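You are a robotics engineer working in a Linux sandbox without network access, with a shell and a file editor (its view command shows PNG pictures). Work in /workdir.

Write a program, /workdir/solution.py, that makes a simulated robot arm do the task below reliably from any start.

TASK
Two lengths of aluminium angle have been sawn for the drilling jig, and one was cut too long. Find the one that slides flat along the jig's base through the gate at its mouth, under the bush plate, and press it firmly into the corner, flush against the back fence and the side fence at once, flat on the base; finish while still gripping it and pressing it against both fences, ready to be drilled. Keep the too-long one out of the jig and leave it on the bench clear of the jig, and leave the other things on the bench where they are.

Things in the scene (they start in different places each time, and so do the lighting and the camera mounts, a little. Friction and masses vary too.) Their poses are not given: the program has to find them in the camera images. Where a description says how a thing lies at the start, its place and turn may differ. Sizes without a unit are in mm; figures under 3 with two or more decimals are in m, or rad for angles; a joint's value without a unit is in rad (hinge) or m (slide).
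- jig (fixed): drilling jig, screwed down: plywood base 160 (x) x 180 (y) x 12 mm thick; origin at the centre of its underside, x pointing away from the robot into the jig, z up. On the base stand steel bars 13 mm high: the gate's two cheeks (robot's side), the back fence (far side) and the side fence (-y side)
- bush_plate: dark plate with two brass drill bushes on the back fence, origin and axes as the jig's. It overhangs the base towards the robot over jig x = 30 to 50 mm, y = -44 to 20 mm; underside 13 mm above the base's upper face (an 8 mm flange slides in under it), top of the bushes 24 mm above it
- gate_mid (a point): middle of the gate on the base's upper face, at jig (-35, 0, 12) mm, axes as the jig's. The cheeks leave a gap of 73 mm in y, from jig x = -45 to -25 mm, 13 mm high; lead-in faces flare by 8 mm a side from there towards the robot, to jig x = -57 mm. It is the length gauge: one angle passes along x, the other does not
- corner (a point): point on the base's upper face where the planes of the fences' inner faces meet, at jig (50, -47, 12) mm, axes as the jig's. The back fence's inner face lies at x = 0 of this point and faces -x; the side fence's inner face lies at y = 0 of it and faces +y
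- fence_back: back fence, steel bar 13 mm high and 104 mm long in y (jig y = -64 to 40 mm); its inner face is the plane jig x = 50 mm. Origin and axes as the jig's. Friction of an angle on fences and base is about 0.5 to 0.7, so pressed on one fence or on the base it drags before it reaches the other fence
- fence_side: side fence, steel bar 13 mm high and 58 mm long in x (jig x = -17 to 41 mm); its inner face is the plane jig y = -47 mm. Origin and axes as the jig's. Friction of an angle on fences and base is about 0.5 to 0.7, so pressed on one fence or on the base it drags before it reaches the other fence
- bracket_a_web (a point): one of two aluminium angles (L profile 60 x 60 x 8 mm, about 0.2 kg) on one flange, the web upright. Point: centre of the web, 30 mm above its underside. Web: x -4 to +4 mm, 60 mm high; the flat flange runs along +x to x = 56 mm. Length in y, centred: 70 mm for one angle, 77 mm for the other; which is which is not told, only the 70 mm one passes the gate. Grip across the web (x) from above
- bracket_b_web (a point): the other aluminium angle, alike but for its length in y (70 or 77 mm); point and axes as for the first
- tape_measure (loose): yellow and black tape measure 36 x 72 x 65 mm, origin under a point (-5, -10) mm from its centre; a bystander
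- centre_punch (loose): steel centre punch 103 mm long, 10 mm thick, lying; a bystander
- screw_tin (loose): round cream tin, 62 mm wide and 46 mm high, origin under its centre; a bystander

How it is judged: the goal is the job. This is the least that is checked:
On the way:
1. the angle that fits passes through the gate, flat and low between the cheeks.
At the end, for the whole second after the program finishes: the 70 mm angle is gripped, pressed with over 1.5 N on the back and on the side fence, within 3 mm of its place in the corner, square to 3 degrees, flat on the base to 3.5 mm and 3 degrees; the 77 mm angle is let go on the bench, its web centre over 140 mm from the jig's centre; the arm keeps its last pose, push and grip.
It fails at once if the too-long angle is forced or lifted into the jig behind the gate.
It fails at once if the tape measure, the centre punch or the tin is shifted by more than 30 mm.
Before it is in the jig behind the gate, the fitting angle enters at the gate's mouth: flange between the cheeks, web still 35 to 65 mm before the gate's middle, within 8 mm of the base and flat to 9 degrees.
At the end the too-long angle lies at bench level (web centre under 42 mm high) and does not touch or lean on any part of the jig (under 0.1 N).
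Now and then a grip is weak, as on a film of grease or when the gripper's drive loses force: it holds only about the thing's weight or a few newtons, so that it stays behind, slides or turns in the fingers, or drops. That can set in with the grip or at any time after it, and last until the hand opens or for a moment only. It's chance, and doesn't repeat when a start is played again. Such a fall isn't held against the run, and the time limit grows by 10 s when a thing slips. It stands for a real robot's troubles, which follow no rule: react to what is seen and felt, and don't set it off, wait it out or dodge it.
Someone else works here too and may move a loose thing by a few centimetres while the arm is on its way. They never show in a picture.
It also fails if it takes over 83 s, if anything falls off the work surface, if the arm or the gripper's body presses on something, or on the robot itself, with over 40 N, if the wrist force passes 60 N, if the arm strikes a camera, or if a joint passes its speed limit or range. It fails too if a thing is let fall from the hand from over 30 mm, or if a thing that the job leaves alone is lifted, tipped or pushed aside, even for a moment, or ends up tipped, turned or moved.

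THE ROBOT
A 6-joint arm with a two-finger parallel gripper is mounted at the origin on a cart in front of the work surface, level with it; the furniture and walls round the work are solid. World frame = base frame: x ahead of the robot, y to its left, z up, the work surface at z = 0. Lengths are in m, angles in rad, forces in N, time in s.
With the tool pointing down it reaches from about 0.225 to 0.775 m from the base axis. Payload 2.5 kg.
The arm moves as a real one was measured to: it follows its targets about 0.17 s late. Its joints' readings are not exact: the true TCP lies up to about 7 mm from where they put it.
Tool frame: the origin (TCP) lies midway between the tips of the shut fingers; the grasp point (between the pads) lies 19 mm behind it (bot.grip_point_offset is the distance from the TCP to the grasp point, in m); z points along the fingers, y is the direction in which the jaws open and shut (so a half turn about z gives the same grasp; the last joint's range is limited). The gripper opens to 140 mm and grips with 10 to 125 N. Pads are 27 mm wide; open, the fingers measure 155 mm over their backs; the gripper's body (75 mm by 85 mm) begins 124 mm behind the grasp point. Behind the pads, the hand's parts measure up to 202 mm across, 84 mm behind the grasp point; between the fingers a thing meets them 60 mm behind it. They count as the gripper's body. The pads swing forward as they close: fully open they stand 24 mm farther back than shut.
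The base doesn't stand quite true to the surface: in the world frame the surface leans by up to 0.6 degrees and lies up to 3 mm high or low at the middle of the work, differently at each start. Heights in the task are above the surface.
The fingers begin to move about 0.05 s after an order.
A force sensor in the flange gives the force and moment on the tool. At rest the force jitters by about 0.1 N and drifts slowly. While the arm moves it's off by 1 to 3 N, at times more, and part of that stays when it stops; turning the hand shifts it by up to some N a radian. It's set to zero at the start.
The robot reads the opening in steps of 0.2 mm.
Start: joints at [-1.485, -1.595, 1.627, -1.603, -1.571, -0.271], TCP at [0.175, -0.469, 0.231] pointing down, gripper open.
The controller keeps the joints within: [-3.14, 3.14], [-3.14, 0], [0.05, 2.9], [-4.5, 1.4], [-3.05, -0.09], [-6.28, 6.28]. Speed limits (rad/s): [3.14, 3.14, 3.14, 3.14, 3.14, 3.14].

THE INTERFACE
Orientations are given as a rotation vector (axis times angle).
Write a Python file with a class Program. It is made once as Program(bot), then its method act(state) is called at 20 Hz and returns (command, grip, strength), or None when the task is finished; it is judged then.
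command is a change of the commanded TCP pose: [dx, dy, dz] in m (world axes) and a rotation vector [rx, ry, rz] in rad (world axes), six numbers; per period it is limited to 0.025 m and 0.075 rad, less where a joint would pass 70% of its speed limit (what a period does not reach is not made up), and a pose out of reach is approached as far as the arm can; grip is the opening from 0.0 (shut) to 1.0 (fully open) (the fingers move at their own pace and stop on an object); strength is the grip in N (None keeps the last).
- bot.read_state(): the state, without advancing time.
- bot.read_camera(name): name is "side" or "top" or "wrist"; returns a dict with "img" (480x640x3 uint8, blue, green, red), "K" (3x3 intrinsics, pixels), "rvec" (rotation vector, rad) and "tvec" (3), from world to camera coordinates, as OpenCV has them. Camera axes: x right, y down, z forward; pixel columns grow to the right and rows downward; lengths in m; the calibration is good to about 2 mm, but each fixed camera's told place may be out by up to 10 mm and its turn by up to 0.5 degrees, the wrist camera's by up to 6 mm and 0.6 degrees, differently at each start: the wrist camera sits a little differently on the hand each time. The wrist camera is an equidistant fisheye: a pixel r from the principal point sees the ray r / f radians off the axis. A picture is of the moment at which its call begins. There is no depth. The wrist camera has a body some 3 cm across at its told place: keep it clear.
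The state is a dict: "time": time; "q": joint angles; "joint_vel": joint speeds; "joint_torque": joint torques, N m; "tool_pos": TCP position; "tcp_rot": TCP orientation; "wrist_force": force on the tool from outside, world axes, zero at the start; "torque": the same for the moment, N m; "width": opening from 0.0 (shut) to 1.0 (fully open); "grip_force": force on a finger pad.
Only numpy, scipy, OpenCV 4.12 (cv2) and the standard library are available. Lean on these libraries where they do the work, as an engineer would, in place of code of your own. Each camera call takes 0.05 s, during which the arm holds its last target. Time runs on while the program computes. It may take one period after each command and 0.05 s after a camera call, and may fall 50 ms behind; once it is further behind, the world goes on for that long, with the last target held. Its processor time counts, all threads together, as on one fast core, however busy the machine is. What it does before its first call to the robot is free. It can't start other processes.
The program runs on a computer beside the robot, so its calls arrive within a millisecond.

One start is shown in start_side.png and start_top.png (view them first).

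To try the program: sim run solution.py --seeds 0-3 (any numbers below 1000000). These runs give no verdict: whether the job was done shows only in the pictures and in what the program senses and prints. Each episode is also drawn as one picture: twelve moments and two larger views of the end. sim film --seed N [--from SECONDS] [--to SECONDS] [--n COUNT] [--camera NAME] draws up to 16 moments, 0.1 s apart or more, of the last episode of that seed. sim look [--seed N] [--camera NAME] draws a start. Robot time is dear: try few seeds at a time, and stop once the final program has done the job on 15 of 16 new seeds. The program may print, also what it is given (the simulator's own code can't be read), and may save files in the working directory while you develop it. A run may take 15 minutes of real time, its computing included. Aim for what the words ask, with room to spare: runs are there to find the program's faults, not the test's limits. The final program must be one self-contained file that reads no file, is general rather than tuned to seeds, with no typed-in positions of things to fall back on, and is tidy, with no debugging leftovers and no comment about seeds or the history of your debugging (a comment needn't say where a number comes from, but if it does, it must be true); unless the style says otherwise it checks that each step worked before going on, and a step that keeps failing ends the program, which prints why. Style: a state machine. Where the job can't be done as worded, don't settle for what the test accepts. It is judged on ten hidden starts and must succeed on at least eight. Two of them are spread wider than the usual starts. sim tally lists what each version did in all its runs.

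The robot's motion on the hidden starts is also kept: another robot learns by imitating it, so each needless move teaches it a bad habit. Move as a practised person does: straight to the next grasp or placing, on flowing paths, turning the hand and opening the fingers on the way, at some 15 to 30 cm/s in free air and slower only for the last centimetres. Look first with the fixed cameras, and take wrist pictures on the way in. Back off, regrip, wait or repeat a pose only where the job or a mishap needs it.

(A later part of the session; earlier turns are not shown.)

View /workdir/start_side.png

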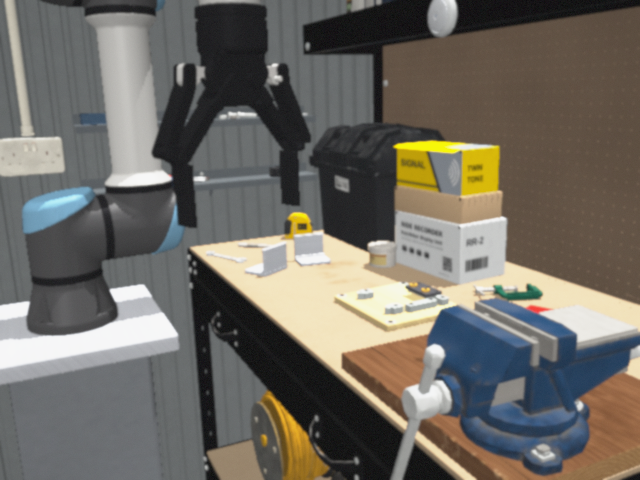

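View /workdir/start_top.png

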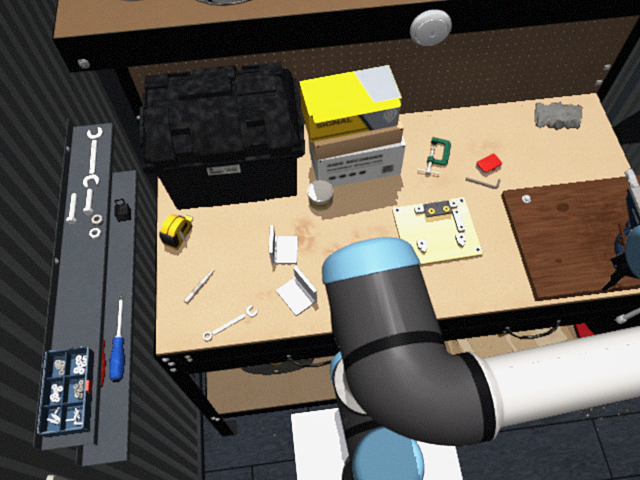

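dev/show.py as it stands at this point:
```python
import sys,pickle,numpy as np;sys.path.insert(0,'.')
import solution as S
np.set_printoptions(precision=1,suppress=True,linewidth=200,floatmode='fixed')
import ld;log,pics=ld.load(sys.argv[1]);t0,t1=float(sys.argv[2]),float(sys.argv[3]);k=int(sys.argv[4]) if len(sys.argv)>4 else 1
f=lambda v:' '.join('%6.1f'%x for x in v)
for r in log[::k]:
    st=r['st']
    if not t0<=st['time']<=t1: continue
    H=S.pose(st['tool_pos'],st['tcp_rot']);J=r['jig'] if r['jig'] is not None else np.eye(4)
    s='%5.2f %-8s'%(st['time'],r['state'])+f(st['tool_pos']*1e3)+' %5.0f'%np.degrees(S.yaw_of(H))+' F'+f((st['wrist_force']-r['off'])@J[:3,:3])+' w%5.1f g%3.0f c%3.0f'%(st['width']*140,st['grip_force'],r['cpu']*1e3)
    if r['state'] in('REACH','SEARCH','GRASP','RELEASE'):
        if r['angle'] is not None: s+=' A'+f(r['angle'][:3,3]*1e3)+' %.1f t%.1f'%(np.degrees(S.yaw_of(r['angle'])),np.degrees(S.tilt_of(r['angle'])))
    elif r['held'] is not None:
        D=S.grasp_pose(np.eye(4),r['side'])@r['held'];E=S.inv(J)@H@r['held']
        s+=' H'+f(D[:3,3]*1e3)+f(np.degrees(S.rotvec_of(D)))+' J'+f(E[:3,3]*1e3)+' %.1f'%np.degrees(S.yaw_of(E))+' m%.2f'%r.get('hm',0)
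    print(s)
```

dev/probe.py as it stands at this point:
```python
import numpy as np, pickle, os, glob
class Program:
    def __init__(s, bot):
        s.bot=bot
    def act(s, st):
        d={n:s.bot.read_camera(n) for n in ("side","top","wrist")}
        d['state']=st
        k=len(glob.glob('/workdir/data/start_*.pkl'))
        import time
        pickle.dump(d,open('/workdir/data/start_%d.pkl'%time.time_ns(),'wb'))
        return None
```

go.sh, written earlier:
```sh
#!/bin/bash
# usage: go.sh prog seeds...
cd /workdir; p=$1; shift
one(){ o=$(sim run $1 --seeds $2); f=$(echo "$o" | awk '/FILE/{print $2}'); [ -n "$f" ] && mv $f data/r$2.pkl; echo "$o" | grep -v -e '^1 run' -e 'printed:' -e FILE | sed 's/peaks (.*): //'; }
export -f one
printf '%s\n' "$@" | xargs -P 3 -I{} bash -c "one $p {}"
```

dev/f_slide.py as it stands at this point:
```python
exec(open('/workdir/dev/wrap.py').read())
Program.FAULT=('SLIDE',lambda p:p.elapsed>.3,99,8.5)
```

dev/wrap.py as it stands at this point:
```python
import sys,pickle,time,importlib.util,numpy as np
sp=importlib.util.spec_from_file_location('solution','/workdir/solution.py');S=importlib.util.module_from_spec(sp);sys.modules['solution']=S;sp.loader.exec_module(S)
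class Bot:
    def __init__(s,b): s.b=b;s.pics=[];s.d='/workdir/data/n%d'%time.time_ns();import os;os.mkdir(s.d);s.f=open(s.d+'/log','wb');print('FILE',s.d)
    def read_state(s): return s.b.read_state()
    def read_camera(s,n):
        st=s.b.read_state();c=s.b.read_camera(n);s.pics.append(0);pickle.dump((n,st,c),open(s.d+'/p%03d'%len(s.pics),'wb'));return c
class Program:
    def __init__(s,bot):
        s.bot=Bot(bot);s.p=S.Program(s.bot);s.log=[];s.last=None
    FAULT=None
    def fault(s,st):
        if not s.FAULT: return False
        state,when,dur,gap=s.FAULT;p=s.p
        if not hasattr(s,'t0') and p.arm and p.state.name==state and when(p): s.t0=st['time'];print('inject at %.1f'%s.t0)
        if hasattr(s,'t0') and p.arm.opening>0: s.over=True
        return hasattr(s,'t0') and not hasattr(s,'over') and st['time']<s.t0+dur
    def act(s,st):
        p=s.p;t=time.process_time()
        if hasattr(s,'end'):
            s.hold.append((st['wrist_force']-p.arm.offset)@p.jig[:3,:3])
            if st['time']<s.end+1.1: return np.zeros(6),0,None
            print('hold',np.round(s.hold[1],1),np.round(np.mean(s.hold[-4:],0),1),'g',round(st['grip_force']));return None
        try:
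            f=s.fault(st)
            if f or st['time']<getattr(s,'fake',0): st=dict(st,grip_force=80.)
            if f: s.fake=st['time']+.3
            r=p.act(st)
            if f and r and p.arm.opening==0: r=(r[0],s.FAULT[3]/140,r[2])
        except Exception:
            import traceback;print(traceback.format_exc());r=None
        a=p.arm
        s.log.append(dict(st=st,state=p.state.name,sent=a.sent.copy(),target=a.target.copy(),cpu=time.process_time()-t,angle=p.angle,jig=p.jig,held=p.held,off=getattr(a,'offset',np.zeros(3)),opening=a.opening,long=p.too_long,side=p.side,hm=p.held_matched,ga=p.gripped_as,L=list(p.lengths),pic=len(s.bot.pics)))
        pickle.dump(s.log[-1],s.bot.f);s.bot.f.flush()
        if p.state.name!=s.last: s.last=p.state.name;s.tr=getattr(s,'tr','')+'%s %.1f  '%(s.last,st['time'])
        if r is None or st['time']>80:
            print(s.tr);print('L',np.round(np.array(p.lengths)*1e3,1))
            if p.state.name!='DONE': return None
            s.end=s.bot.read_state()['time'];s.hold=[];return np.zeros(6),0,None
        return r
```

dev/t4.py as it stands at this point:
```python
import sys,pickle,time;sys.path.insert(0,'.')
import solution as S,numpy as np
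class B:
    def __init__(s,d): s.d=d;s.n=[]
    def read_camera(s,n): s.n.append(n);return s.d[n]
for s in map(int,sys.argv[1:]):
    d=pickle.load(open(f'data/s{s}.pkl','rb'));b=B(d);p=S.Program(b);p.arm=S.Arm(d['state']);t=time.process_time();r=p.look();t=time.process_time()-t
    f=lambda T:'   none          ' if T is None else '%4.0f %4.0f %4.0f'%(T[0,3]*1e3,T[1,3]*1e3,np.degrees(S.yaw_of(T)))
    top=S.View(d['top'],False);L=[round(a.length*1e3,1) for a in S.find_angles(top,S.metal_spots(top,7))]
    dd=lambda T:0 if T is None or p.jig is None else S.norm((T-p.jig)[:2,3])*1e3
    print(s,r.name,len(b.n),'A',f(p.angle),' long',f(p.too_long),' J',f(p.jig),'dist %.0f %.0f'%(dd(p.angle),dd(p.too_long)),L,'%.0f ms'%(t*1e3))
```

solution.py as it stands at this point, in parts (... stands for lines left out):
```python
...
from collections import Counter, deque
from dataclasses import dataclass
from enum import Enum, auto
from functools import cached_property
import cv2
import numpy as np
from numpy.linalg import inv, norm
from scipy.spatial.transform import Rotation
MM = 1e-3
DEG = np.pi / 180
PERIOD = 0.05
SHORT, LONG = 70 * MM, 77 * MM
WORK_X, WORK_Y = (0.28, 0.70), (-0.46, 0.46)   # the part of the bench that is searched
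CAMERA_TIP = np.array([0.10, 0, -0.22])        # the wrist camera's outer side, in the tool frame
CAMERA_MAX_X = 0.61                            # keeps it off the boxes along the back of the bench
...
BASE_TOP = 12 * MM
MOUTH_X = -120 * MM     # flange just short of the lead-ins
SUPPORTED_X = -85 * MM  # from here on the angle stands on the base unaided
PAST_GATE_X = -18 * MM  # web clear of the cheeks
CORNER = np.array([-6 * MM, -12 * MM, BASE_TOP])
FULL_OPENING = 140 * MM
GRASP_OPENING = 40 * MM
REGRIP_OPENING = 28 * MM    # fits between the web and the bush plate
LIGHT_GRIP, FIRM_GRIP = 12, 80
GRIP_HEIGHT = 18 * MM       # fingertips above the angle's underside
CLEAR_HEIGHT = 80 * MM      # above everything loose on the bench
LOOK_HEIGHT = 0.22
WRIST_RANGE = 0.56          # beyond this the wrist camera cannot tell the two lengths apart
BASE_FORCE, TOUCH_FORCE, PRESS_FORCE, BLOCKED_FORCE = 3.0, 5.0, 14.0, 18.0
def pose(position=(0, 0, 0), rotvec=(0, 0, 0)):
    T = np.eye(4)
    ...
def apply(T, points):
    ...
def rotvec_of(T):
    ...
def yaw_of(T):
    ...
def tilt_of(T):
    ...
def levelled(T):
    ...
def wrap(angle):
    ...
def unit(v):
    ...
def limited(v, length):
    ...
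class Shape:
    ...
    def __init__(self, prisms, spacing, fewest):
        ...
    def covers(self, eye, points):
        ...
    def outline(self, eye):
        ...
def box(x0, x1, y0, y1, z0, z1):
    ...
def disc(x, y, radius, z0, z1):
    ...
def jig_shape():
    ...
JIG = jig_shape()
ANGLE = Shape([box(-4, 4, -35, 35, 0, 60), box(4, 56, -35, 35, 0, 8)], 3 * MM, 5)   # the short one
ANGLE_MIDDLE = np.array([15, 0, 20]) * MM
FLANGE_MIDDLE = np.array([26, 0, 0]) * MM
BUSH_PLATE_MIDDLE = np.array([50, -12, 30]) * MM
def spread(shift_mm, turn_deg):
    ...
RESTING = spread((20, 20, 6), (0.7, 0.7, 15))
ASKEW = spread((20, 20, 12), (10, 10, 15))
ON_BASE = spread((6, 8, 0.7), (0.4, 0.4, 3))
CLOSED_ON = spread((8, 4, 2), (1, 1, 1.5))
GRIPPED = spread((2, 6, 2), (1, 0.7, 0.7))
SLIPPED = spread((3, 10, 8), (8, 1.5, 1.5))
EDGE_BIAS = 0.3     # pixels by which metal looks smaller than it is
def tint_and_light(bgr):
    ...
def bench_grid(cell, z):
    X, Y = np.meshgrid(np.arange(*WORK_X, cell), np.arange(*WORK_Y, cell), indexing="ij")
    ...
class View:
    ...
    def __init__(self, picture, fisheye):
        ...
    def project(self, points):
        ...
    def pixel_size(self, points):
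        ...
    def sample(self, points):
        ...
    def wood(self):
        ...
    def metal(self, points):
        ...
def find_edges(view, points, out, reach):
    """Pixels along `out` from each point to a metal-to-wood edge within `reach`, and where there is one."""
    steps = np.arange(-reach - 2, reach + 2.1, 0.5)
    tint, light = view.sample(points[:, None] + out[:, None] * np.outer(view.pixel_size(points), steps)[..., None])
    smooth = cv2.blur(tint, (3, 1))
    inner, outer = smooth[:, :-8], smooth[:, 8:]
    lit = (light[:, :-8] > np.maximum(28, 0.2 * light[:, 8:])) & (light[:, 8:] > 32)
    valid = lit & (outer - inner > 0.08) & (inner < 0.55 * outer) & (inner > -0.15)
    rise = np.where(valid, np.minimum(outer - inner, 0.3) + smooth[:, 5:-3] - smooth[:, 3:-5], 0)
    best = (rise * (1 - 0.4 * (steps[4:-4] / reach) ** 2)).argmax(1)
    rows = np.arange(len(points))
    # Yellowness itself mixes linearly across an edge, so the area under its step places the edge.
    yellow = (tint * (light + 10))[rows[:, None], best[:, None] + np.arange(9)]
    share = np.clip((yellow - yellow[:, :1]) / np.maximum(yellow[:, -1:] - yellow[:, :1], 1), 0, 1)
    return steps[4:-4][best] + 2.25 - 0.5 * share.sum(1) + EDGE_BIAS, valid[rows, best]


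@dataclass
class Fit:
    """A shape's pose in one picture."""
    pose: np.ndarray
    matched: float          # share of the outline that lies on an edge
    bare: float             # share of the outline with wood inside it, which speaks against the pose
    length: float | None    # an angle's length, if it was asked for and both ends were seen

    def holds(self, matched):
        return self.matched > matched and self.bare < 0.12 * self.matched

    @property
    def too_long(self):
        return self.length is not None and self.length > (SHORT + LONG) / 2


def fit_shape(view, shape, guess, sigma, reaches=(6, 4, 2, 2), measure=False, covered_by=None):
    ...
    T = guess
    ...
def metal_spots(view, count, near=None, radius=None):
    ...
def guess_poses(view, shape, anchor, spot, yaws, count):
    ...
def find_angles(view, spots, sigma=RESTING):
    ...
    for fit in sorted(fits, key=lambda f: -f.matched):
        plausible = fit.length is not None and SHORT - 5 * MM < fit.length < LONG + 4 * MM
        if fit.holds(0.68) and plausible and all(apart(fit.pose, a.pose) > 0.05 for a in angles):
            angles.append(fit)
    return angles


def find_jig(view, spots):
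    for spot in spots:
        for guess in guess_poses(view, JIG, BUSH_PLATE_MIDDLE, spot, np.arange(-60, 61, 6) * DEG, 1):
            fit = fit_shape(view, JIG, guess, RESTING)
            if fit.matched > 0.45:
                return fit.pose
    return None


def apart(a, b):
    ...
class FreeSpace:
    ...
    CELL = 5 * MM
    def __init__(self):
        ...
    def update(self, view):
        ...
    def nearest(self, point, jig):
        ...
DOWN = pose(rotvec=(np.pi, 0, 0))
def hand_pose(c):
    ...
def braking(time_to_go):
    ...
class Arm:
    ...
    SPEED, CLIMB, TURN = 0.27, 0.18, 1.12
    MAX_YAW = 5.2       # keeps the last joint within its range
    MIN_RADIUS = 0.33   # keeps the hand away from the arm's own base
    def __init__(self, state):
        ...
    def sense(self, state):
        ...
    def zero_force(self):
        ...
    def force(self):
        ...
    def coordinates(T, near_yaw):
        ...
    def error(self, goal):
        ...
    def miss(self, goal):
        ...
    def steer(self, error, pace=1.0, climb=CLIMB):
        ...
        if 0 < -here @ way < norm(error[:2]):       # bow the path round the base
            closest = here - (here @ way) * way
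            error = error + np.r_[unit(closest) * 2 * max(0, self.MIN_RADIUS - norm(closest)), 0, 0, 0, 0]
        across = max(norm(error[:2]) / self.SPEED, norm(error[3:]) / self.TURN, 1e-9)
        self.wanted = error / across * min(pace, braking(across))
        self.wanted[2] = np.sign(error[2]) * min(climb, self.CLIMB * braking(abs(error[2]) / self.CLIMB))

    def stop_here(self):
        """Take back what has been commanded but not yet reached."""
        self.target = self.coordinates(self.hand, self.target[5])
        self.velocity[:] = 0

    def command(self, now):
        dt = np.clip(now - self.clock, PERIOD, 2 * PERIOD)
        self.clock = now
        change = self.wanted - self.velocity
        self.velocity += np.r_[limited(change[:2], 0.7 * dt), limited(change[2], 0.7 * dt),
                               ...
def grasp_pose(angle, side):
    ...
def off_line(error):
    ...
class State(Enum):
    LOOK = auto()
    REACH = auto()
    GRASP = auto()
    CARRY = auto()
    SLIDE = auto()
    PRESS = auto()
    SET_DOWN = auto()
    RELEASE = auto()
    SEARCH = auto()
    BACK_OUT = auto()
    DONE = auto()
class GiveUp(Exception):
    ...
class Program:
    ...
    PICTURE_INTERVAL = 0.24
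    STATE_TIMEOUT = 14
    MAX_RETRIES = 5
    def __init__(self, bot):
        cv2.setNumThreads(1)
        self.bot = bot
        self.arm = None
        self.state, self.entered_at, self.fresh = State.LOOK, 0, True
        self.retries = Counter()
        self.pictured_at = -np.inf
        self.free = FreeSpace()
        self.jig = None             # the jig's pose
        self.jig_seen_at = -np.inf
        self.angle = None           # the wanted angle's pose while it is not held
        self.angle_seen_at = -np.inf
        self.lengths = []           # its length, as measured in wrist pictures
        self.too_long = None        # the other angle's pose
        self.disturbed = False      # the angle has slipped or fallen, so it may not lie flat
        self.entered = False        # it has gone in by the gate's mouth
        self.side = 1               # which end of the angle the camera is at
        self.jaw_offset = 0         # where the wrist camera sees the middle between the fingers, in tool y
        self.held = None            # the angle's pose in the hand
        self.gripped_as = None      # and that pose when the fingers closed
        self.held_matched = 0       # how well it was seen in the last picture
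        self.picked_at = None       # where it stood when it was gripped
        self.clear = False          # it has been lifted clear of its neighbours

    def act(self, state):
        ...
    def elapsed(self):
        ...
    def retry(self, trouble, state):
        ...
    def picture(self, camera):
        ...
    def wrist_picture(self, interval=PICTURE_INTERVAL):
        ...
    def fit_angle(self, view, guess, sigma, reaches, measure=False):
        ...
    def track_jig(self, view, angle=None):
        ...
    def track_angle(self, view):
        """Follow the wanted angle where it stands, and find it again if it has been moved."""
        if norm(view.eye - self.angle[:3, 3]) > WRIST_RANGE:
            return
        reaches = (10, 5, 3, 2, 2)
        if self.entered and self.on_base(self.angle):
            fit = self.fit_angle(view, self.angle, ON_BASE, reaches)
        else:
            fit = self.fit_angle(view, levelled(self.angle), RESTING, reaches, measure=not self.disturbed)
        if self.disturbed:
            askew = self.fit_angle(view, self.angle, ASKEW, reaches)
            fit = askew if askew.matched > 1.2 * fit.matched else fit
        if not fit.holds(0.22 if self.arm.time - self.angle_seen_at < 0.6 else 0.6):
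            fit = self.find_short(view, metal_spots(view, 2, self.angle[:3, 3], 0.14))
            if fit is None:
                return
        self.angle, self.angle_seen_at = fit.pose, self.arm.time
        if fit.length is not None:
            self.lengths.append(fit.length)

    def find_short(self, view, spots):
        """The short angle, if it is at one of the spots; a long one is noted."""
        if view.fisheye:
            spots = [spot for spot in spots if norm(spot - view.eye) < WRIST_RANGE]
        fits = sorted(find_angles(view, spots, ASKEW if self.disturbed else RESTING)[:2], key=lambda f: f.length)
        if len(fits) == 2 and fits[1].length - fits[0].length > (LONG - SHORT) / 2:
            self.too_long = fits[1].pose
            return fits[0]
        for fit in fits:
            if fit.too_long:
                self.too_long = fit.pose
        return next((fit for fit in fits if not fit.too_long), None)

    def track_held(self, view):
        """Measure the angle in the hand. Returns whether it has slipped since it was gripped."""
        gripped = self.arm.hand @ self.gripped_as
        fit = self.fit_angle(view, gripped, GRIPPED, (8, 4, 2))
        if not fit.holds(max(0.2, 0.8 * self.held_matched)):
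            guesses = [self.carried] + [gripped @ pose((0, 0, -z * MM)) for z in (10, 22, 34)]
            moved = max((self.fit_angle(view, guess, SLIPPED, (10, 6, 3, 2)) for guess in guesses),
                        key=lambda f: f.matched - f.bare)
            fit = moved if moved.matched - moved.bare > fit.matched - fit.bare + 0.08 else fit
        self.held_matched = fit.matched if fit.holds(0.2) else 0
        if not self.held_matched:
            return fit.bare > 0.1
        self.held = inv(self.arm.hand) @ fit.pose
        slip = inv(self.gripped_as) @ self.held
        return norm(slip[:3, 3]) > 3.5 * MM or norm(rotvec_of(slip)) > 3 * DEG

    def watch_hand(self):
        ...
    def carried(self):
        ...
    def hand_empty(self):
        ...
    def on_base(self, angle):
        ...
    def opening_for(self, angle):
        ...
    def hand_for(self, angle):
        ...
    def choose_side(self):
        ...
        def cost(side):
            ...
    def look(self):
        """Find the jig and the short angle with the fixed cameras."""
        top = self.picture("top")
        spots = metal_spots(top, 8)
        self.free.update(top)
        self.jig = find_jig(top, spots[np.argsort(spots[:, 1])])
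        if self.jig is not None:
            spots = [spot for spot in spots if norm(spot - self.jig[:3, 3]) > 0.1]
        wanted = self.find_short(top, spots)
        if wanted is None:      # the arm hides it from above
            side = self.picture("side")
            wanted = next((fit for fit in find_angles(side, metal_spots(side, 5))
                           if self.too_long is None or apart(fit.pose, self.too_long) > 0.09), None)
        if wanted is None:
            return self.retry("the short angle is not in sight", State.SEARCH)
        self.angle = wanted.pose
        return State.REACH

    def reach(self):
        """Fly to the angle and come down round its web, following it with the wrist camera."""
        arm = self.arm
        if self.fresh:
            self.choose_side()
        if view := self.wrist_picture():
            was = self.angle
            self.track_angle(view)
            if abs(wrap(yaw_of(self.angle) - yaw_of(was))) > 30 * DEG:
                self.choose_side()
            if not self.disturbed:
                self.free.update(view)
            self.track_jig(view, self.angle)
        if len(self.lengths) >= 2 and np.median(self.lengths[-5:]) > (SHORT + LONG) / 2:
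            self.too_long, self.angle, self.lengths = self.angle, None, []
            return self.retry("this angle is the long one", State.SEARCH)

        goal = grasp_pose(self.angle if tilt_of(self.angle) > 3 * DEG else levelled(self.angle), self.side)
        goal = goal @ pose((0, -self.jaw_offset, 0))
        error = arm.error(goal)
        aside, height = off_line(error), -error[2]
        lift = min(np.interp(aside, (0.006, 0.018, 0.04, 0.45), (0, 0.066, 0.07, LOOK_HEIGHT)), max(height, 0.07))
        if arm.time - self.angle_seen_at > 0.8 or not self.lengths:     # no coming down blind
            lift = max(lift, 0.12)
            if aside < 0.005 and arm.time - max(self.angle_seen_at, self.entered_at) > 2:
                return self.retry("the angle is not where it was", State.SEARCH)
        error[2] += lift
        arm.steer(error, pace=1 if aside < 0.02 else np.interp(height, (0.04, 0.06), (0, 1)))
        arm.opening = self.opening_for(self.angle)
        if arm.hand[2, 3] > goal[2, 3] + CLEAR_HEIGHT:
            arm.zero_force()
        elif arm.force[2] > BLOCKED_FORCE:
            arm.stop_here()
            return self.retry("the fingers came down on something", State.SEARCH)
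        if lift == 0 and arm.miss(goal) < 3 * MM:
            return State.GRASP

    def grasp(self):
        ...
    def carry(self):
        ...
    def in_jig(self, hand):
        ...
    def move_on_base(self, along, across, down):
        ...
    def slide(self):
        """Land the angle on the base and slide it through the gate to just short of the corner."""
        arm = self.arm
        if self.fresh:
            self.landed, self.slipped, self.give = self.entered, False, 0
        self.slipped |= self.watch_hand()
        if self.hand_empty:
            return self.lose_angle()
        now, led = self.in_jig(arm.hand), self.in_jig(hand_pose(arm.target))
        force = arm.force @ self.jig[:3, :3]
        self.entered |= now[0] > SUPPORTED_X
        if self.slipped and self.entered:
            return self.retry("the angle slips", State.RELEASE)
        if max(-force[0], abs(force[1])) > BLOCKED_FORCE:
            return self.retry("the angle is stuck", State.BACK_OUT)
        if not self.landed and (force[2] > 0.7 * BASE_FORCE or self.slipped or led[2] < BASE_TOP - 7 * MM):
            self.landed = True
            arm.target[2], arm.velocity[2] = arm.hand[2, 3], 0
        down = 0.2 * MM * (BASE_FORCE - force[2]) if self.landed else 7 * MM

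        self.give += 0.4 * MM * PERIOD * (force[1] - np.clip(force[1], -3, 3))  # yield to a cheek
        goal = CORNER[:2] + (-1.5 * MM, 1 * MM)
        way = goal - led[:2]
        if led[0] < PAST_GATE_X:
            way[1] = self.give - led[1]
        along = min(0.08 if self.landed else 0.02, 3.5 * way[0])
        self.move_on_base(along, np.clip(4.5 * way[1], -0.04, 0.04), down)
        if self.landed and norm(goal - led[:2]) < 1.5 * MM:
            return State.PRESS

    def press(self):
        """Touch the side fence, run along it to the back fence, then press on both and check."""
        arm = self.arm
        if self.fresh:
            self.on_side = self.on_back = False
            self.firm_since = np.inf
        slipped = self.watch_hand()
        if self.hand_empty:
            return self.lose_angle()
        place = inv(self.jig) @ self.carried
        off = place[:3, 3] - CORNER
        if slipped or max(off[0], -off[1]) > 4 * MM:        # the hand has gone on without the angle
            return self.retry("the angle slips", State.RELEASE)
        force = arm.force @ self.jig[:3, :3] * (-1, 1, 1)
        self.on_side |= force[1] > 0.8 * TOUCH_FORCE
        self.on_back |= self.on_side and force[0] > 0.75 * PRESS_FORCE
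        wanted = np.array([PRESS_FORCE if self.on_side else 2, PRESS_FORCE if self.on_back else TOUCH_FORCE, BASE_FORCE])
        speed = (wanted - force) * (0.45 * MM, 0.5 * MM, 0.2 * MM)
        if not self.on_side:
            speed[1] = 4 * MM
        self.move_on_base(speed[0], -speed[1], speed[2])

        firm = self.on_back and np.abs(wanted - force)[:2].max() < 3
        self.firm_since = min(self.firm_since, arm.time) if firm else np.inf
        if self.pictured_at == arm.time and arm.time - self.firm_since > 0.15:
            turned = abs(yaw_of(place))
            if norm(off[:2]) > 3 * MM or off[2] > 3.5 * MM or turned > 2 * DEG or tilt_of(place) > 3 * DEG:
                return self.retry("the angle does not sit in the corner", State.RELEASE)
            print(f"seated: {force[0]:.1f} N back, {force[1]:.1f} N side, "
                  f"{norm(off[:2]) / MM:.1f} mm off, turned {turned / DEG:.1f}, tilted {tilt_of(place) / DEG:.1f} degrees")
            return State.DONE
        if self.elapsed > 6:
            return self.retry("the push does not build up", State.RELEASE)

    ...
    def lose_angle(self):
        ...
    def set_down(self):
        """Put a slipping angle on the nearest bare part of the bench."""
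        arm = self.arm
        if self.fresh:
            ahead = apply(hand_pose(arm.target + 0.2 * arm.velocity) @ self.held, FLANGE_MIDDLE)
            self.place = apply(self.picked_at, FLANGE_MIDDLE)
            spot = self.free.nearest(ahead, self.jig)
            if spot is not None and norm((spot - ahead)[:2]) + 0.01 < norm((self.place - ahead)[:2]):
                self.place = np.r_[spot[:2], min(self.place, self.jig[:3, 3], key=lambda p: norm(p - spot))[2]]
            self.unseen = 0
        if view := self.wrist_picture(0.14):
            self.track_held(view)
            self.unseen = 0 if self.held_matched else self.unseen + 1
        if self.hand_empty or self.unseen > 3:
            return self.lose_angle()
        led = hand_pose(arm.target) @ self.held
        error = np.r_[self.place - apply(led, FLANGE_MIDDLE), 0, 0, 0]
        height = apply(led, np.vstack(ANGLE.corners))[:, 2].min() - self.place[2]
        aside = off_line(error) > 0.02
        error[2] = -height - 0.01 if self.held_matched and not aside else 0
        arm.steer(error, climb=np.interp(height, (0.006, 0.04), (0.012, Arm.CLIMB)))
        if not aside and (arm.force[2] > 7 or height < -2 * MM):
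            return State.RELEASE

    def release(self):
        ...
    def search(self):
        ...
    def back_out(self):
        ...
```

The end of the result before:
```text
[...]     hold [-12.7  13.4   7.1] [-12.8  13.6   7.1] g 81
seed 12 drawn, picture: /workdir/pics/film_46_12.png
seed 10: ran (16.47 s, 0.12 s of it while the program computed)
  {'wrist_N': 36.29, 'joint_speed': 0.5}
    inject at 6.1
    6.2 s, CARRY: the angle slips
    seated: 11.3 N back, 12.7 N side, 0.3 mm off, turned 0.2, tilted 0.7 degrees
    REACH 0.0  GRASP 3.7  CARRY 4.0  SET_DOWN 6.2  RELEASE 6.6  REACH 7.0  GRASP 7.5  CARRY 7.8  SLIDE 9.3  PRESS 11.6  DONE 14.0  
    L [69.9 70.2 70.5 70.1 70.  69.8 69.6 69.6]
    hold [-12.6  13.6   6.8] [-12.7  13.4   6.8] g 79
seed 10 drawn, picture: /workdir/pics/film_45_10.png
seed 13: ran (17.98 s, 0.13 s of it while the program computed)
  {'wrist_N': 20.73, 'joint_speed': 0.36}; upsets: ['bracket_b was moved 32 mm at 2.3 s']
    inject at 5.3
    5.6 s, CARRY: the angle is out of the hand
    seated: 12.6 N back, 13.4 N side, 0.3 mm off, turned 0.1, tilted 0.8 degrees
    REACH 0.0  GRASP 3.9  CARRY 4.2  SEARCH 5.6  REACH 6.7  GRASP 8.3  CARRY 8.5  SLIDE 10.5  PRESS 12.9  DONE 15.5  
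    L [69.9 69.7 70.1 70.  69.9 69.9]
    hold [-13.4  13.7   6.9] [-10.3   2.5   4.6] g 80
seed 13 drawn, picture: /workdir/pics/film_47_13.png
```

```bash
cd /workdir; python3 dev/show.py 10 6 8.2 1 | cut -c1-170;  python3 dev/show.py 13 5.2 8.6 3 | cut -c1-170; python3 dev/show.py 13 13.5 16 2 | cut -c1-170
```

```bash
cd /workdir; sim film --seed 10 --from 6 --to 8.2 --n 12 --camera side
```

```text
 6.08 CARRY    441.9 -149.1   53.1    82 F  -0.3    0.5   -0.2 w  6.0 g 80 c  1 H  -5.0   -0.1   -1.6  -0.0    0.2    0.3 J-120.5    1.5   29.8 -0.3 m0.66
 6.12 CARRY    442.0 -149.5   49.7    82 F  -0.1   -0.1    0.0 w  6.0 g 80 c  1 H  -5.0   -0.1   -1.6  -0.0    0.2    0.3 J-120.3    1.0   26.4 -0.2 m0.66
 6.17 CARRY    442.1 -149.9   46.4    82 F   0.2   -0.3    1.4 w  8.9 g 80 c  1 H  -5.0   -0.1   -1.6  -0.0    0.2    0.3 J-120.2    0.6   23.0 -0.1 m0.66
 6.22 SET_DOWN 442.0 -150.1   43.6    82 F  -4.5    1.0    7.5 w  9.1 g 80 c 30 H  -2.7   -0.5  -12.5  -0.2   -2.5    0.3 J-118.2   -0.0    9.6 -0.0 m0.75
 6.33 SET_DOWN 442.6 -151.0   41.4    82 F -12.9    2.2   38.0 w  9.2 g 80 c  1 H  -2.7   -0.5  -12.5  -0.2   -2.5    0.3 J-117.4   -0.9    7.4 0.0 m0.75
 6.38 SET_DOWN 442.1 -150.6   41.0    82 F  -5.9   -2.2   32.2 w  9.2 g 80 c 28 H  -0.2   -0.1  -11.9   0.3   -5.6    0.3 J-115.4   -0.2    7.5 0.1 m0.71
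 6.47 SET_DOWN 439.0 -147.1   40.6    82 F   4.1   -4.3   21.4 w  9.2 g 80 c  1 H  -0.2   -0.1  -11.9   0.3   -5.6    0.3 J-118.9    2.9    7.1 0.1 m0.71
 6.53 SET_DOWN 435.3 -143.6   40.4    82 F   4.4   -3.5   17.9 w  9.2 g 80 c 25 H   0.0   -0.3  -12.9   0.8   -5.8   -0.1 J-122.7    5.6    6.0 -0.4 m0.71
 6.62 RELEASE  424.3 -133.5   39.7    82 F   2.3   -0.8   11.8 w  9.2 g 80 c  1 A 424.4 -133.9    8.9 -7.9 t6.0
 6.67 RELEASE  418.6 -128.7   38.8    82 F  -0.7    0.6    0.8 w  9.1 g 80 c  1 A 424.4 -133.9    8.9 -7.9 t6.0
 6.72 RELEASE  416.7 -126.7   38.6    82 F  -2.4    1.7   -0.6 w  9.1 g 80 c  1 A 424.4 -133.9    8.9 -7.9 t6.0
 6.78 RELEASE  418.3 -128.2   38.8    82 F  -0.5    0.1    1.1 w  9.1 g 80 c  1 A 424.4 -133.9    8.9 -7.9 t6.0
 6.83 RELEASE  420.1 -129.8   39.0    82 F  -0.2    0.2    1.3 w  9.1 g 80 c  1 A 424.4 -133.9    8.9 -7.9 t6.0
 6.88 RELEASE  421.4 -130.9   39.2    82 F   0.5   -0.0    1.7 w 19.0 g 80 c  1 A 424.4 -133.9    8.9 -7.9 t6.0
 6.92 RELEASE  422.1 -131.5   39.1    82 F   0.3    0.4    1.7 w 31.3 g 80 c  1 A 424.4 -133.9    8.9 -7.9 t6.0
 6.97 REACH    422.5 -131.9   39.1    82 F  -0.2   -0.0    1.5 w 39.5 g 80 c 22 A 415.4 -128.3    3.2 -6.0 t0.3
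 7.08 REACH    422.8 -132.2   39.1    82 F   0.3    0.3    1.8 w 40.0 g  0 c  1 A 415.4 -128.3    3.2 -6.0 t0.3
 7.12 REACH    422.7 -131.9   38.0    82 F   0.6   -0.2    2.5 w 40.0 g  0 c  1 A 415.4 -128.3    3.2 -6.0 t0.3
 7.17 REACH    422.2 -131.2   35.5    83 F   0.1    0.1    1.4 w 40.0 g  0 c  1 A 415.4 -128.3    3.2 -6.0 t0.3
 7.22 REACH    421.5 -130.4   32.6    83 F   0.5   -0.5    1.7 w 40.0 g  0 c 21 A 415.4 -128.3    3.0 -6.0 t0.2
 7.33 REACH    420.7 -129.5   27.8    84 F   0.4    0.3    1.8 w 40.0 g  0 c  1 A 415.4 -128.3    3.0 -6.0 t0.2
 7.38 REACH    420.5 -129.2   26.1    84 F   0.1    0.2    1.7 w 40.0 g  0 c  1 A 415.4 -128.3    3.0 -6.0 t0.2
 7.42 REACH    420.4 -129.1   24.5    84 F  -0.0   -0.1    1.7 w 40.0 g  0 c  1 A 415.4 -128.3    3.0 -6.0 t0.2
 7.47 GRASP    420.3 -128.9   23.2    84 F  -0.0    0.4    1.7 w 40.0 g  0 c 21 A 415.6 -128.4    3.1 -6.0 t0.2
 7.58 GRASP    420.2 -128.9   21.8    84 F  -0.3    0.2    1.3 w 40.0 g  0 c  1 A 415.6 -128.4    3.1 -6.0 t0.2
 7.62 GRASP    420.2 -128.9   21.5    84 F   0.0   -0.0    1.7 w 30.1 g  0 c  1 A 415.6 -128.4    3.1 -6.0 t0.2
 7.67 GRASP    420.2 -128.8   21.3    84 F   0.1    0.2    1.8 w 17.6 g  0 c  1 A 415.6 -128.4    3.1 -6.0 t0.2
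 7.72 GRASP    420.2 -128.9   21.3    84 F   1.0   -0.2    3.1 w  7.7 g 14 c  1 A 415.6 -128.4    3.1 -6.0 t0.2
 7.78 CARRY    420.4 -129.0   21.4    84 F   0.1   -0.2    4.0 w  6.2 g 79 c 13 H  -4.7   -0.0   -0.3  -0.2    0.1    0.3 J-144.5   18.2   -1.0 1.8 m0.68
 7.88 CARRY    420.4 -129.0   21.5    84 F   0.6   -0.5   -0.0 w  6.2 g 79 c  1 H  -4.7   -0.0   -0.3  -0.2    0.1    0.3 J-144.5   18.2   -1.0 1.8 m0.68
 7.92 CARRY    420.0 -128.7   22.3    84 F  -0.6   -0.1   -4.3 w  6.0 g 78 c  1 H  -4.7   -0.0   -0.3  -0.2    0.1    0.3 J-144.9   18.4   -0.2 1.8 m0.68
 7.97 CARRY    419.8 -128.6   24.9    84 F  -0.5   -0.1   -3.5 w  6.0 g 78 c  1 H  -4.7   -0.0   -0.3  -0.2    0.1    0.3 J-145.1   18.5    2.5 1.9 m0.68
 8.03 CARRY    419.9 -128.7   29.1    84 F  -0.0    0.1   -2.9 w  6.0 g 78 c 14 H  -4.8   -0.0   -0.3  -0.2    0.1    0.3 J-145.1   18.5    6.7 1.9 m0.68
 8.12 CARRY    420.2 -128.9   40.2    84 F  -0.1    1.0    0.1 w  6.2 g 78 c  1 H  -4.8   -0.0   -0.3  -0.2    0.1    0.3 J-144.7   18.3   17.8 1.9 m0.68
 8.18 CARRY    420.0 -128.7   46.6    84 F  -0.5    0.7   -0.7 w  6.0 g 78 c  1 H  -4.8   -0.0   -0.3  -0.2    0.1    0.3 J-144.9   18.5   24.1 1.9 m0.68
 5.28 CARRY    431.7  -12.3  111.1   -76 F  -0.0   -0.2   -0.4 w  5.6 g 78 c  1 H  -2.5    0.1   -1.1  -1.0   -0.4   -0.2 J-123.5  193.8   81.1 19.0 m0.63
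 5.43 CARRY    429.1  -52.6  111.9   -80 F  -0.8   -0.1    0.5 w  8.5 g 80 c 18 H  -3.4   -0.1   -3.0  -0.9    0.5   -0.2 J-123.3  151.0   79.2 15.1 m0.66
 5.63 SEARCH   425.5 -104.6  112.9   -85 F  -0.7    0.7    0.1 w  0.9 g 80 c  1 A 422.1 -105.0   91.9 4.7 t1.0
 5.83 SEARCH   422.0 -151.5  117.0   -89 F  -0.2    0.4   -0.8 w  0.0 g  0 c  1 A 422.1 -105.0   91.9 4.7 t1.0
 6.03 SEARCH   420.2 -174.9  141.5   -90 F   1.0   -1.1    0.7 w  0.0 g  0 c  1 A 422.1 -105.0   91.9 4.7 t1.0
 6.18 SEARCH   419.8 -172.2  166.9   -90 F   1.1   -0.8    0.7 w  0.0 g  0 c 95 A 422.1 -105.0   91.9 4.7 t1.0
 6.38 SEARCH   420.6 -148.5  194.5   -90 F   0.9   -0.8    0.7 w  0.0 g  0 c  1 A 422.1 -105.0   91.9 4.7 t1.0
 6.58 SEARCH   421.7 -121.1  211.5   -90 F   0.4   -0.3    0.3 w  0.0 g  0 c  1 A 422.1 -105.0   91.9 4.7 t1.0
 6.78 REACH    422.1 -108.3  218.4   -90 F   0.1   -0.2    0.3 w  0.0 g  0 c  1 A 407.1 -101.7    9.5 34.3 t0.9
 6.93 REACH    420.1 -105.4  211.9   -88 F  -0.3    0.4    0.3 w 34.9 g  0 c 22 A 407.1 -101.7   10.0 34.2 t0.4
 7.13 REACH    416.9 -103.7  188.5   -81 F  -0.3    0.2    0.4 w 40.0 g  0 c  1 A 407.1 -101.7   10.0 34.2 t0.4
 7.33 REACH    413.5 -102.2  152.8   -70 F   0.2   -0.9    0.6 w 40.0 g  0 c  1 A 407.3 -102.1   10.1 34.1 t0.3
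 7.53 REACH    411.0 -101.3  115.2   -61 F  -0.4   -0.3    0.1 w 40.0 g  0 c  1 A 407.7 -102.0    8.8 34.1 t0.1
 7.68 REACH    410.6 -101.1   87.8   -58 F  -0.1    0.9   -1.3 w 40.0 g  0 c 21 A 407.8 -101.6    7.2 34.1 t0.4
 7.88 REACH    410.3 -100.6   57.4   -56 F   0.2    0.8   -1.3 w 40.0 g  0 c  1 A 407.8 -101.6    7.2 34.1 t0.4
 8.08 REACH    410.0 -100.1   37.3   -56 F  -0.2    0.0   -0.8 w 40.0 g  0 c  1 A 407.9 -101.3    7.5 34.2 t0.4
 8.28 GRASP    410.0  -99.8   28.1   -56 F  -0.1    0.5   -1.2 w 40.0 g  0 c  2 A 407.8 -101.0    7.2 34.2 t0.5
 8.43 GRASP    409.9  -99.6   25.9   -56 F   0.4    0.3   -0.7 w 17.6 g  0 c  1 A 407.8 -101.0    7.2 34.2 t0.5
13.53 PRESS    527.7 -225.3   37.9   -95 F  -1.0    2.8    4.6 w  5.6 g 78 c 19 H  -2.8    0.2   -1.3  -1.1   -0.1   -0.1 J  -8.5  -11.5    9.8 -0.0 m0.43
13.68 PRESS    527.8 -225.4   37.9   -95 F  -3.1    6.1    8.1 w  5.6 g 79 c  1 H  -2.8    0.2   -1.3  -1.1   -0.1   -0.1 J  -8.4  -11.7    9.8 -0.0 m0.43
13.78 PRESS    527.9 -225.5   38.0   -95 F  -3.9    8.1    9.2 w  5.6 g 79 c 17 H  -2.8    0.3   -1.4  -1.1   -0.2   -0.2 J  -8.3  -11.5    9.7 -0.0 m0.45
13.93 PRESS    528.3 -225.6   38.0   -95 F  -3.7    8.0    7.9 w  5.6 g 79 c  1 H  -2.8    0.3   -1.4  -1.1   -0.2   -0.2 J  -7.9  -11.5    9.7 -0.0 m0.45
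14.03 PRESS    528.7 -225.6   38.0   -95 F  -3.1    7.2    5.7 w  5.6 g 79 c 18 H  -2.8    0.3   -1.4  -1.0   -0.1   -0.2 J  -7.6  -11.5    9.7 -0.0 m0.43
14.18 PRESS    529.3 -225.6   38.1   -95 F  -2.1    5.7    3.6 w  5.6 g 78 c  1 H  -2.8    0.3   -1.4  -1.0   -0.1   -0.2 J  -7.0  -11.5    9.8 -0.0 m0.43
14.28 PRESS    529.8 -225.6   38.1   -95 F  -1.8    4.9    2.2 w  5.6 g 78 c 20 H  -2.7    0.2   -1.2  -1.1   -0.2   -0.1 J  -6.5  -11.7   10.0 -0.0 m0.42
14.43 PRESS    530.3 -225.6   38.1   -95 F  -5.7    5.5    6.0 w  5.6 g 79 c  1 H  -2.7    0.2   -1.2  -1.1   -0.2   -0.1 J  -6.0  -11.6   10.0 -0.0 m0.42
14.53 PRESS    530.5 -225.6   38.1   -95 F -10.7    6.5    9.9 w  5.6 g 79 c 17 H  -2.9    0.1   -1.2  -1.1   -0.1   -0.1 J  -6.0  -11.6    9.9 0.0 m0.40
14.68 PRESS    530.6 -225.6   38.2   -95 F -15.0    7.0   12.5 w  5.6 g 80 c  1 H  -2.9    0.1   -1.2  -1.1   -0.1   -0.1 J  -5.9  -11.6   10.0 0.0 m0.40
14.78 PRESS    530.7 -225.6   38.3   -95 F -15.4    7.5   12.4 w  5.6 g 80 c 20 H  -2.9    0.2   -1.2  -1.0   -0.1   -0.2 J  -6.0  -11.6   10.1 -0.1 m0.42
14.93 PRESS    530.7 -225.8   38.4   -95 F -15.2    8.3   10.8 w  5.6 g 79 c  1 H  -2.9    0.2   -1.2  -1.0   -0.1   -0.2 J  -6.0  -11.8   10.2 -0.1 m0.42
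15.03 PRESS    530.7 -225.9   38.5   -95 F -14.0    9.3    9.4 w  5.6 g 79 c 17 H  -3.0    0.2   -1.2  -1.1   -0.1   -0.2 J  -6.0  -11.7   10.3 0.0 m0.40
15.18 PRESS    530.7 -226.0   38.6   -95 F -12.4   10.8    7.4 w  5.6 g 79 c  0 H  -3.0    0.2   -1.2  -1.1   -0.1   -0.2 J  -6.1  -11.8   10.4 0.0 m0.40
15.28 PRESS    530.7 -226.1   38.6   -95 F -11.9   11.5    7.0 w  5.6 g 79 c 15 H  -2.9    0.2   -1.2  -1.1   -0.1   -0.2 J  -6.0  -11.8   10.5 -0.1 m0.41
15.43 PRESS    530.7 -226.2   38.7   -95 F -12.3   12.5    6.8 w  5.6 g 79 c  1 H  -2.9    0.2   -1.2  -1.1   -0.1   -0.2 J  -6.0  -11.9   10.5 -0.0 m0.41
15.53 DONE     530.7 -226.2   38.7   -95 F -12.7   13.6    7.0 w  5.6 g 79 c 18 H  -3.0    0.4   -1.3  -1.0   -0.0   -0.2 J  -6.0  -11.7   10.4 -0.1 m0.41
```

```text
picture: /workdir/pics/part_2_10.png
```

```bash
cd /workdir; python3 - <<'E'
s=open('solution.py').read()
def R(a,b,n=1):
    global s
    assert s.count(a)==n,(a,s.count(a))
    s=s.replace(a,b)
R("""
    @property
    def too_long(self):
        return self.length is not None and self.length > (SHORT + LONG) / 2
""","")
R("""def find_jig(view, spots):""",'''def short_one(angles):
    """The short angle among those found, or None. Two are best told apart by comparing them."""
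    pair = sorted(angles[:2], key=lambda fit: fit.length)
    if len(pair) == 2 and pair[1].length - pair[0].length > (LONG - SHORT) / 2:
        return pair[0]
    return next((fit for fit in angles if fit.length < (SHORT + LONG) / 2), None)


def find_jig(view, spots):
    """The jig's pose, if its bush plate is at one of the spots.""\"''')
a=s.index("    def find_short(self"); b=s.index("    def track_held(self")
s=s[:a]+'''    def find_short(self, view, spots):
        if view.fisheye:
            spots = [spot for spot in spots if norm(spot - view.eye) < WRIST_RANGE]
        return short_one(find_angles(view, spots, ASKEW if self.disturbed else RESTING))

'''+s[b:]
R("""        if not fit.holds(0.22 if self.arm.time - self.angle_seen_at < 0.6 else 0.6):
            fit = self.find_short(view, metal_spots(view, 2, self.angle[:3, 3], 0.14))
            if fit is None:
                return
""","""        least = 0.22 if self.arm.time - self.angle_seen_at < 0.6 else 0.6    # the fingers hide much of it
        if not fit.holds(0.6 if self.arm.hand[2, 3] > CLEAR_HEIGHT else least):
            fit = self.find_short(view, metal_spots(view, 2, self.angle[:3, 3], 0.14)) or fit
        if not fit.holds(least):
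            return
""")
R("""        wanted = self.find_short(top, spots)
""","""        angles = find_angles(top, spots)
        wanted = short_one(angles)
""")
R("if self.too_long is None or apart(fit.pose, self.too_long) > 0.09), None)","if all(apart(fit.pose, long.pose) > 0.09 for long in angles)), None)")
R("self.too_long, self.angle, self.lengths = self.angle, None, []","self.angle, self.lengths = None, []")
R("""        self.too_long = None        # the other angle's pose
""","")
R("""        self.clear = False          # it has been lifted clear of its neighbours
""","""        # Progress within a state.
        self.clear = False                          # CARRY
        self.landed = self.slipped = False          # SLIDE
        self.give = 0
        self.on_side = self.on_back = False         # PRESS
        self.firm_since = np.inf
        self.place, self.unseen = None, 0           # SET_DOWN
""")
R("""    def stop_here(self):
        \"\"\"Take back what has been commanded but not yet reached.\"\"\"
        self.target = self.coordinates(self.hand, self.target[5])
        self.velocity[:] = 0
""","""    def stop_here(self, axes=slice(None)):
        \"\"\"Take back what has been commanded but not yet reached.\"\"\"
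        self.target[axes] = self.coordinates(self.hand, self.target[5])[axes]
        self.velocity[axes] = 0
""")
R("            arm.target[2], arm.velocity[2] = arm.hand[2, 3], 0\n","            arm.stop_here(axes=2)\n")
R("""            self.unseen = 0
        if view := self.wrist_picture(0.14):""","""            self.unseen = 0
            arm.stop_here(axes=2)
        if view := self.wrist_picture(0.14):""")
R("""        aside = off_line(error) > 0.02
        error[2] = -height - 0.01 if self.held_matched and not aside else 0
""","""        aside = off_line(error)
        error[2] = -height - 0.01 if self.held_matched and aside < 0.02 else 0
""")
R("if not aside and (arm.force[2] > 7 or height < -2 * MM):","if height < 0.02 and arm.force[2] > 8 or height < -2 * MM and aside < 0.005:")
R("""        wanted = np.array([PRESS_FORCE if self.on_side else 2, PRESS_FORCE if self.on_back else TOUCH_FORCE, BASE_FORCE])
        speed = (wanted - force) * (0.45 * MM, 0.5 * MM, 0.2 * MM)
""","""        lacking = (PRESS_FORCE if self.on_side else 2,
                   PRESS_FORCE if self.on_back else TOUCH_FORCE, BASE_FORCE) - force
        speed = lacking * (0.45 * MM, 0.5 * MM, 0.2 * MM)
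""")
R("np.abs(wanted - force)[:2].max() < 3","np.abs(lacking[:2]).max() < 3")
R("""        force = arm.force @ self.jig[:3, :3] * (-1, 1, 1)
""","""        force = arm.force @ self.jig[:3, :3] * (-1, 1, 1)   # from the back fence, side fence and base
""")
R("""            print(f"seated: {force[0]:.1f} N back, {force[1]:.1f} N side, "
                  f"{norm(off[:2]) / MM:.1f} mm off, turned {turned / DEG:.1f}, tilted {tilt_of(place) / DEG:.1f} degrees")""",
"""            print(f"seated with {force[0]:.0f} N on the back fence and {force[1]:.0f} N on the side fence, "
                  f"{norm(off[:2]) / MM:.1f} mm and {norm(rotvec_of(place)) / DEG:.1f} degrees off")""")
R("spots[np.argsort(spots[:, 1])]","spots")
open('solution.py','w').write(s)
w=open('dev/wrap.py').read().replace("long=p.too_long,","");open('dev/wrap.py','w').write(w)
w=open('dev/t4.py').read().replace("f(p.too_long)","''").replace("dd(p.too_long)","0");open('dev/t4.py','w').write(w)
open('dev/f_edge.py','w').write("exec(open('/workdir/dev/wrap.py').read())\nProgram.FAULT=('CARRY',lambda p:p.clear and p.in_jig(p.arm.hand)[2]<.075 and p.elapsed>1.4,0.25,9)\n")
E
for s in $(seq 24 47); do sim run dev/probe.py --seeds $s >/dev/null; mv data/start_*.pkl data/s$s.pkl; done; OMP_NUM_THREADS=1 OPENBLAS_NUM_THREADS=1 python3 dev/t4.py $(seq 24 47) | sed 's/np.float64//g'; dev/go.sh dev/f_edge.py 14 16 22
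```

```text
24 REACH 1 A  531   13  116  long   J  491 -142    0 dist 160 0 [(76.0), (68.4)] 245 ms
25 REACH 1 A  509   67  108  long   J  561 -160   -2 dist 233 0 [(69.5), (75.6)] 259 ms
26 REACH 1 A  441  120   17  long   J  477 -225    5 dist 347 0 [(71.1)] 207 ms
0.0 s, LOOK: the short angle is not in sight
27 SEARCH 2 A    none            long   J  484 -235   -4 dist 0 0 [(76.1)] 270 ms
28 REACH 1 A  418  169  -91  long   J    none           dist 0 0 [(76.8), (70.4)] 409 ms
0.0 s, LOOK: the short angle is not in sight
29 SEARCH 2 A    none            long   J  545 -215   -5 dist 0 0 [(75.9)] 300 ms
30 REACH 1 A  430  230  -92  long   J  561 -167    2 dist 418 0 [(69.1)] 247 ms
31 REACH 1 A  441   78   61  long   J  523 -244   -1 dist 332 0 [(71.3), (76.8)] 257 ms
32 REACH 1 A  524  287 -169  long   J  484 -147   -4 dist 435 0 [(71.4), (76.2)] 270 ms
33 REACH 1 A  537  113  -11  long   J  552 -227   -6 dist 340 0 [(77.3), (70.6)] 257 ms
34 REACH 1 A  510  224   28  long   J    none           dist 0 0 [(69.8)] 307 ms
35 REACH 1 A  560  160   55  long   J  542 -257   10 dist 417 0 [(69.5)] 179 ms
36 REACH 1 A  543   30  109  long   J    none           dist 0 0 [(76.1), (70.1)] 334 ms
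37 REACH 2 A  473   22  -96  long   J  578 -158    5 dist 208 0 [(75.7)] 328 ms
38 REACH 1 A  457  186 -110  long   J    none           dist 0 0 [(69.6), (75.7)] 381 ms
39 REACH 1 A  570  244 -101  long   J  559 -117   -4 dist 361 0 [(76.6), (69.9)] 258 ms
40 REACH 1 A  495  224  -93  long   J  527 -230  -10 dist 455 0 [(69.1), (75.8)] 237 ms
41 REACH 1 A  478  262   70  long   J  563 -169    8 dist 439 0 [(76.4), (70.5)] 267 ms
42 REACH 2 A  523  135  -58  long   J  567 -126    4 dist 264 0 [(76.9)] 358 ms
0.0 s, LOOK: the short angle is not in sight
43 SEARCH 2 A    none            long   J  561 -241    8 dist 0 0 [(76.0)] 298 ms
0.0 s, LOOK: the short angle is not in sight
44 SEARCH 2 A    none            long   J  489 -171   11 dist 0 0 [(76.5)] 280 ms
45 REACH 1 A  467  130   70  long   J  579 -175    7 dist 324 0 [(71.1)] 207 ms
46 REACH 1 A  522  179 -115  long   J  530 -196    3 dist 375 0 [(77.2), (69.8)] 232 ms
47 REACH 2 A  487   54  -76  long   J  480 -266   -9 dist 319 0 [(77.3)] 372 ms
seed 14: ran (13.35 s, 1.1 s of it while the program computed)
  {'wrist_N': 13.95, 'joint_speed': 0.28}
    inject at 7.2
    7.5 s, CARRY: the angle slips
    8.1 s, SET_DOWN: the angle is out of the hand
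    9.1 s, SEARCH: the short angle is not in sight
    10.6 s, SEARCH: the short angle is not in sight
    10.9 s, SEARCH: the short angle is not in sight
    11.2 s, SEARCH: the short angle is not in sight
    11.5 s, SEARCH: the short angle is not in sight
    11.8 s, SEARCH: the short angle is not in sight
    giving up in SEARCH: the short angle is not in sight, time after time
    REACH 0.0  GRASP 4.5  CARRY 4.7  SET_DOWN 7.5  SEARCH 8.1  
    L [71.9 71.3 70.8 70.  69.5 69.6 69.5 69.5]
seed 14 drawn, picture: /workdir/pics/film_72_14.png
seed 22: ran (12.27 s, 1.02 s of it while the program computed)
  {'wrist_N': 8.4, 'joint_speed': 0.29}
    inject at 6.2
    6.4 s, CARRY: the angle slips
    7.0 s, SET_DOWN: the angle is out of the hand
    8.0 s, SEARCH: the short angle is not in sight
    9.5 s, SEARCH: the short angle is not in sight
    9.8 s, SEARCH: the short angle is not in sight
    10.1 s, SEARCH: the short angle is not in sight
    10.4 s, SEARCH: the short angle is not in sight
    10.7 s, SEARCH: the short angle is not in sight
    giving up in SEARCH: the short angle is not in sight, time after time
    REACH 0.0  GRASP 3.8  CARRY 4.1  SET_DOWN 6.4  SEARCH 7.0  
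    L [69.6 69.6 69.4 69.7 69.3 69.7 69.8 69.7]
seed 22 drawn, picture: /workdir/pics/film_74_22.png
seed 16: ran (19.38 s, 0.18 s of it while the program computed)
  {'wrist_N': 19.96, 'joint_speed': 0.33}; upsets: ['bracket_b was moved 20 mm at 2.3 s']
    inject at 7.1
    7.4 s, CARRY: the angle slips
    7.5 s, SET_DOWN: the angle is out of the hand
    seated with 13 N on the back fence and 13 N on the side fence, 0.3 mm and 0.3 degrees off
    REACH 0.0  GRASP 3.8  CARRY 4.1  SET_DOWN 7.4  SEARCH 7.5  REACH 8.5  GRASP 10.2  CARRY 10.4  SLIDE 12.0  PRESS 14.3  DONE 16.9  
    L [69.8 69.9 70.1 70.5 70.3 70.2 70.1 70.1 70. ]
    hold [-12.9  13.3   6.9] [-13.   13.4   6.8] g 80
seed 16 drawn, picture: /workdir/pics/film_73_16.png
```

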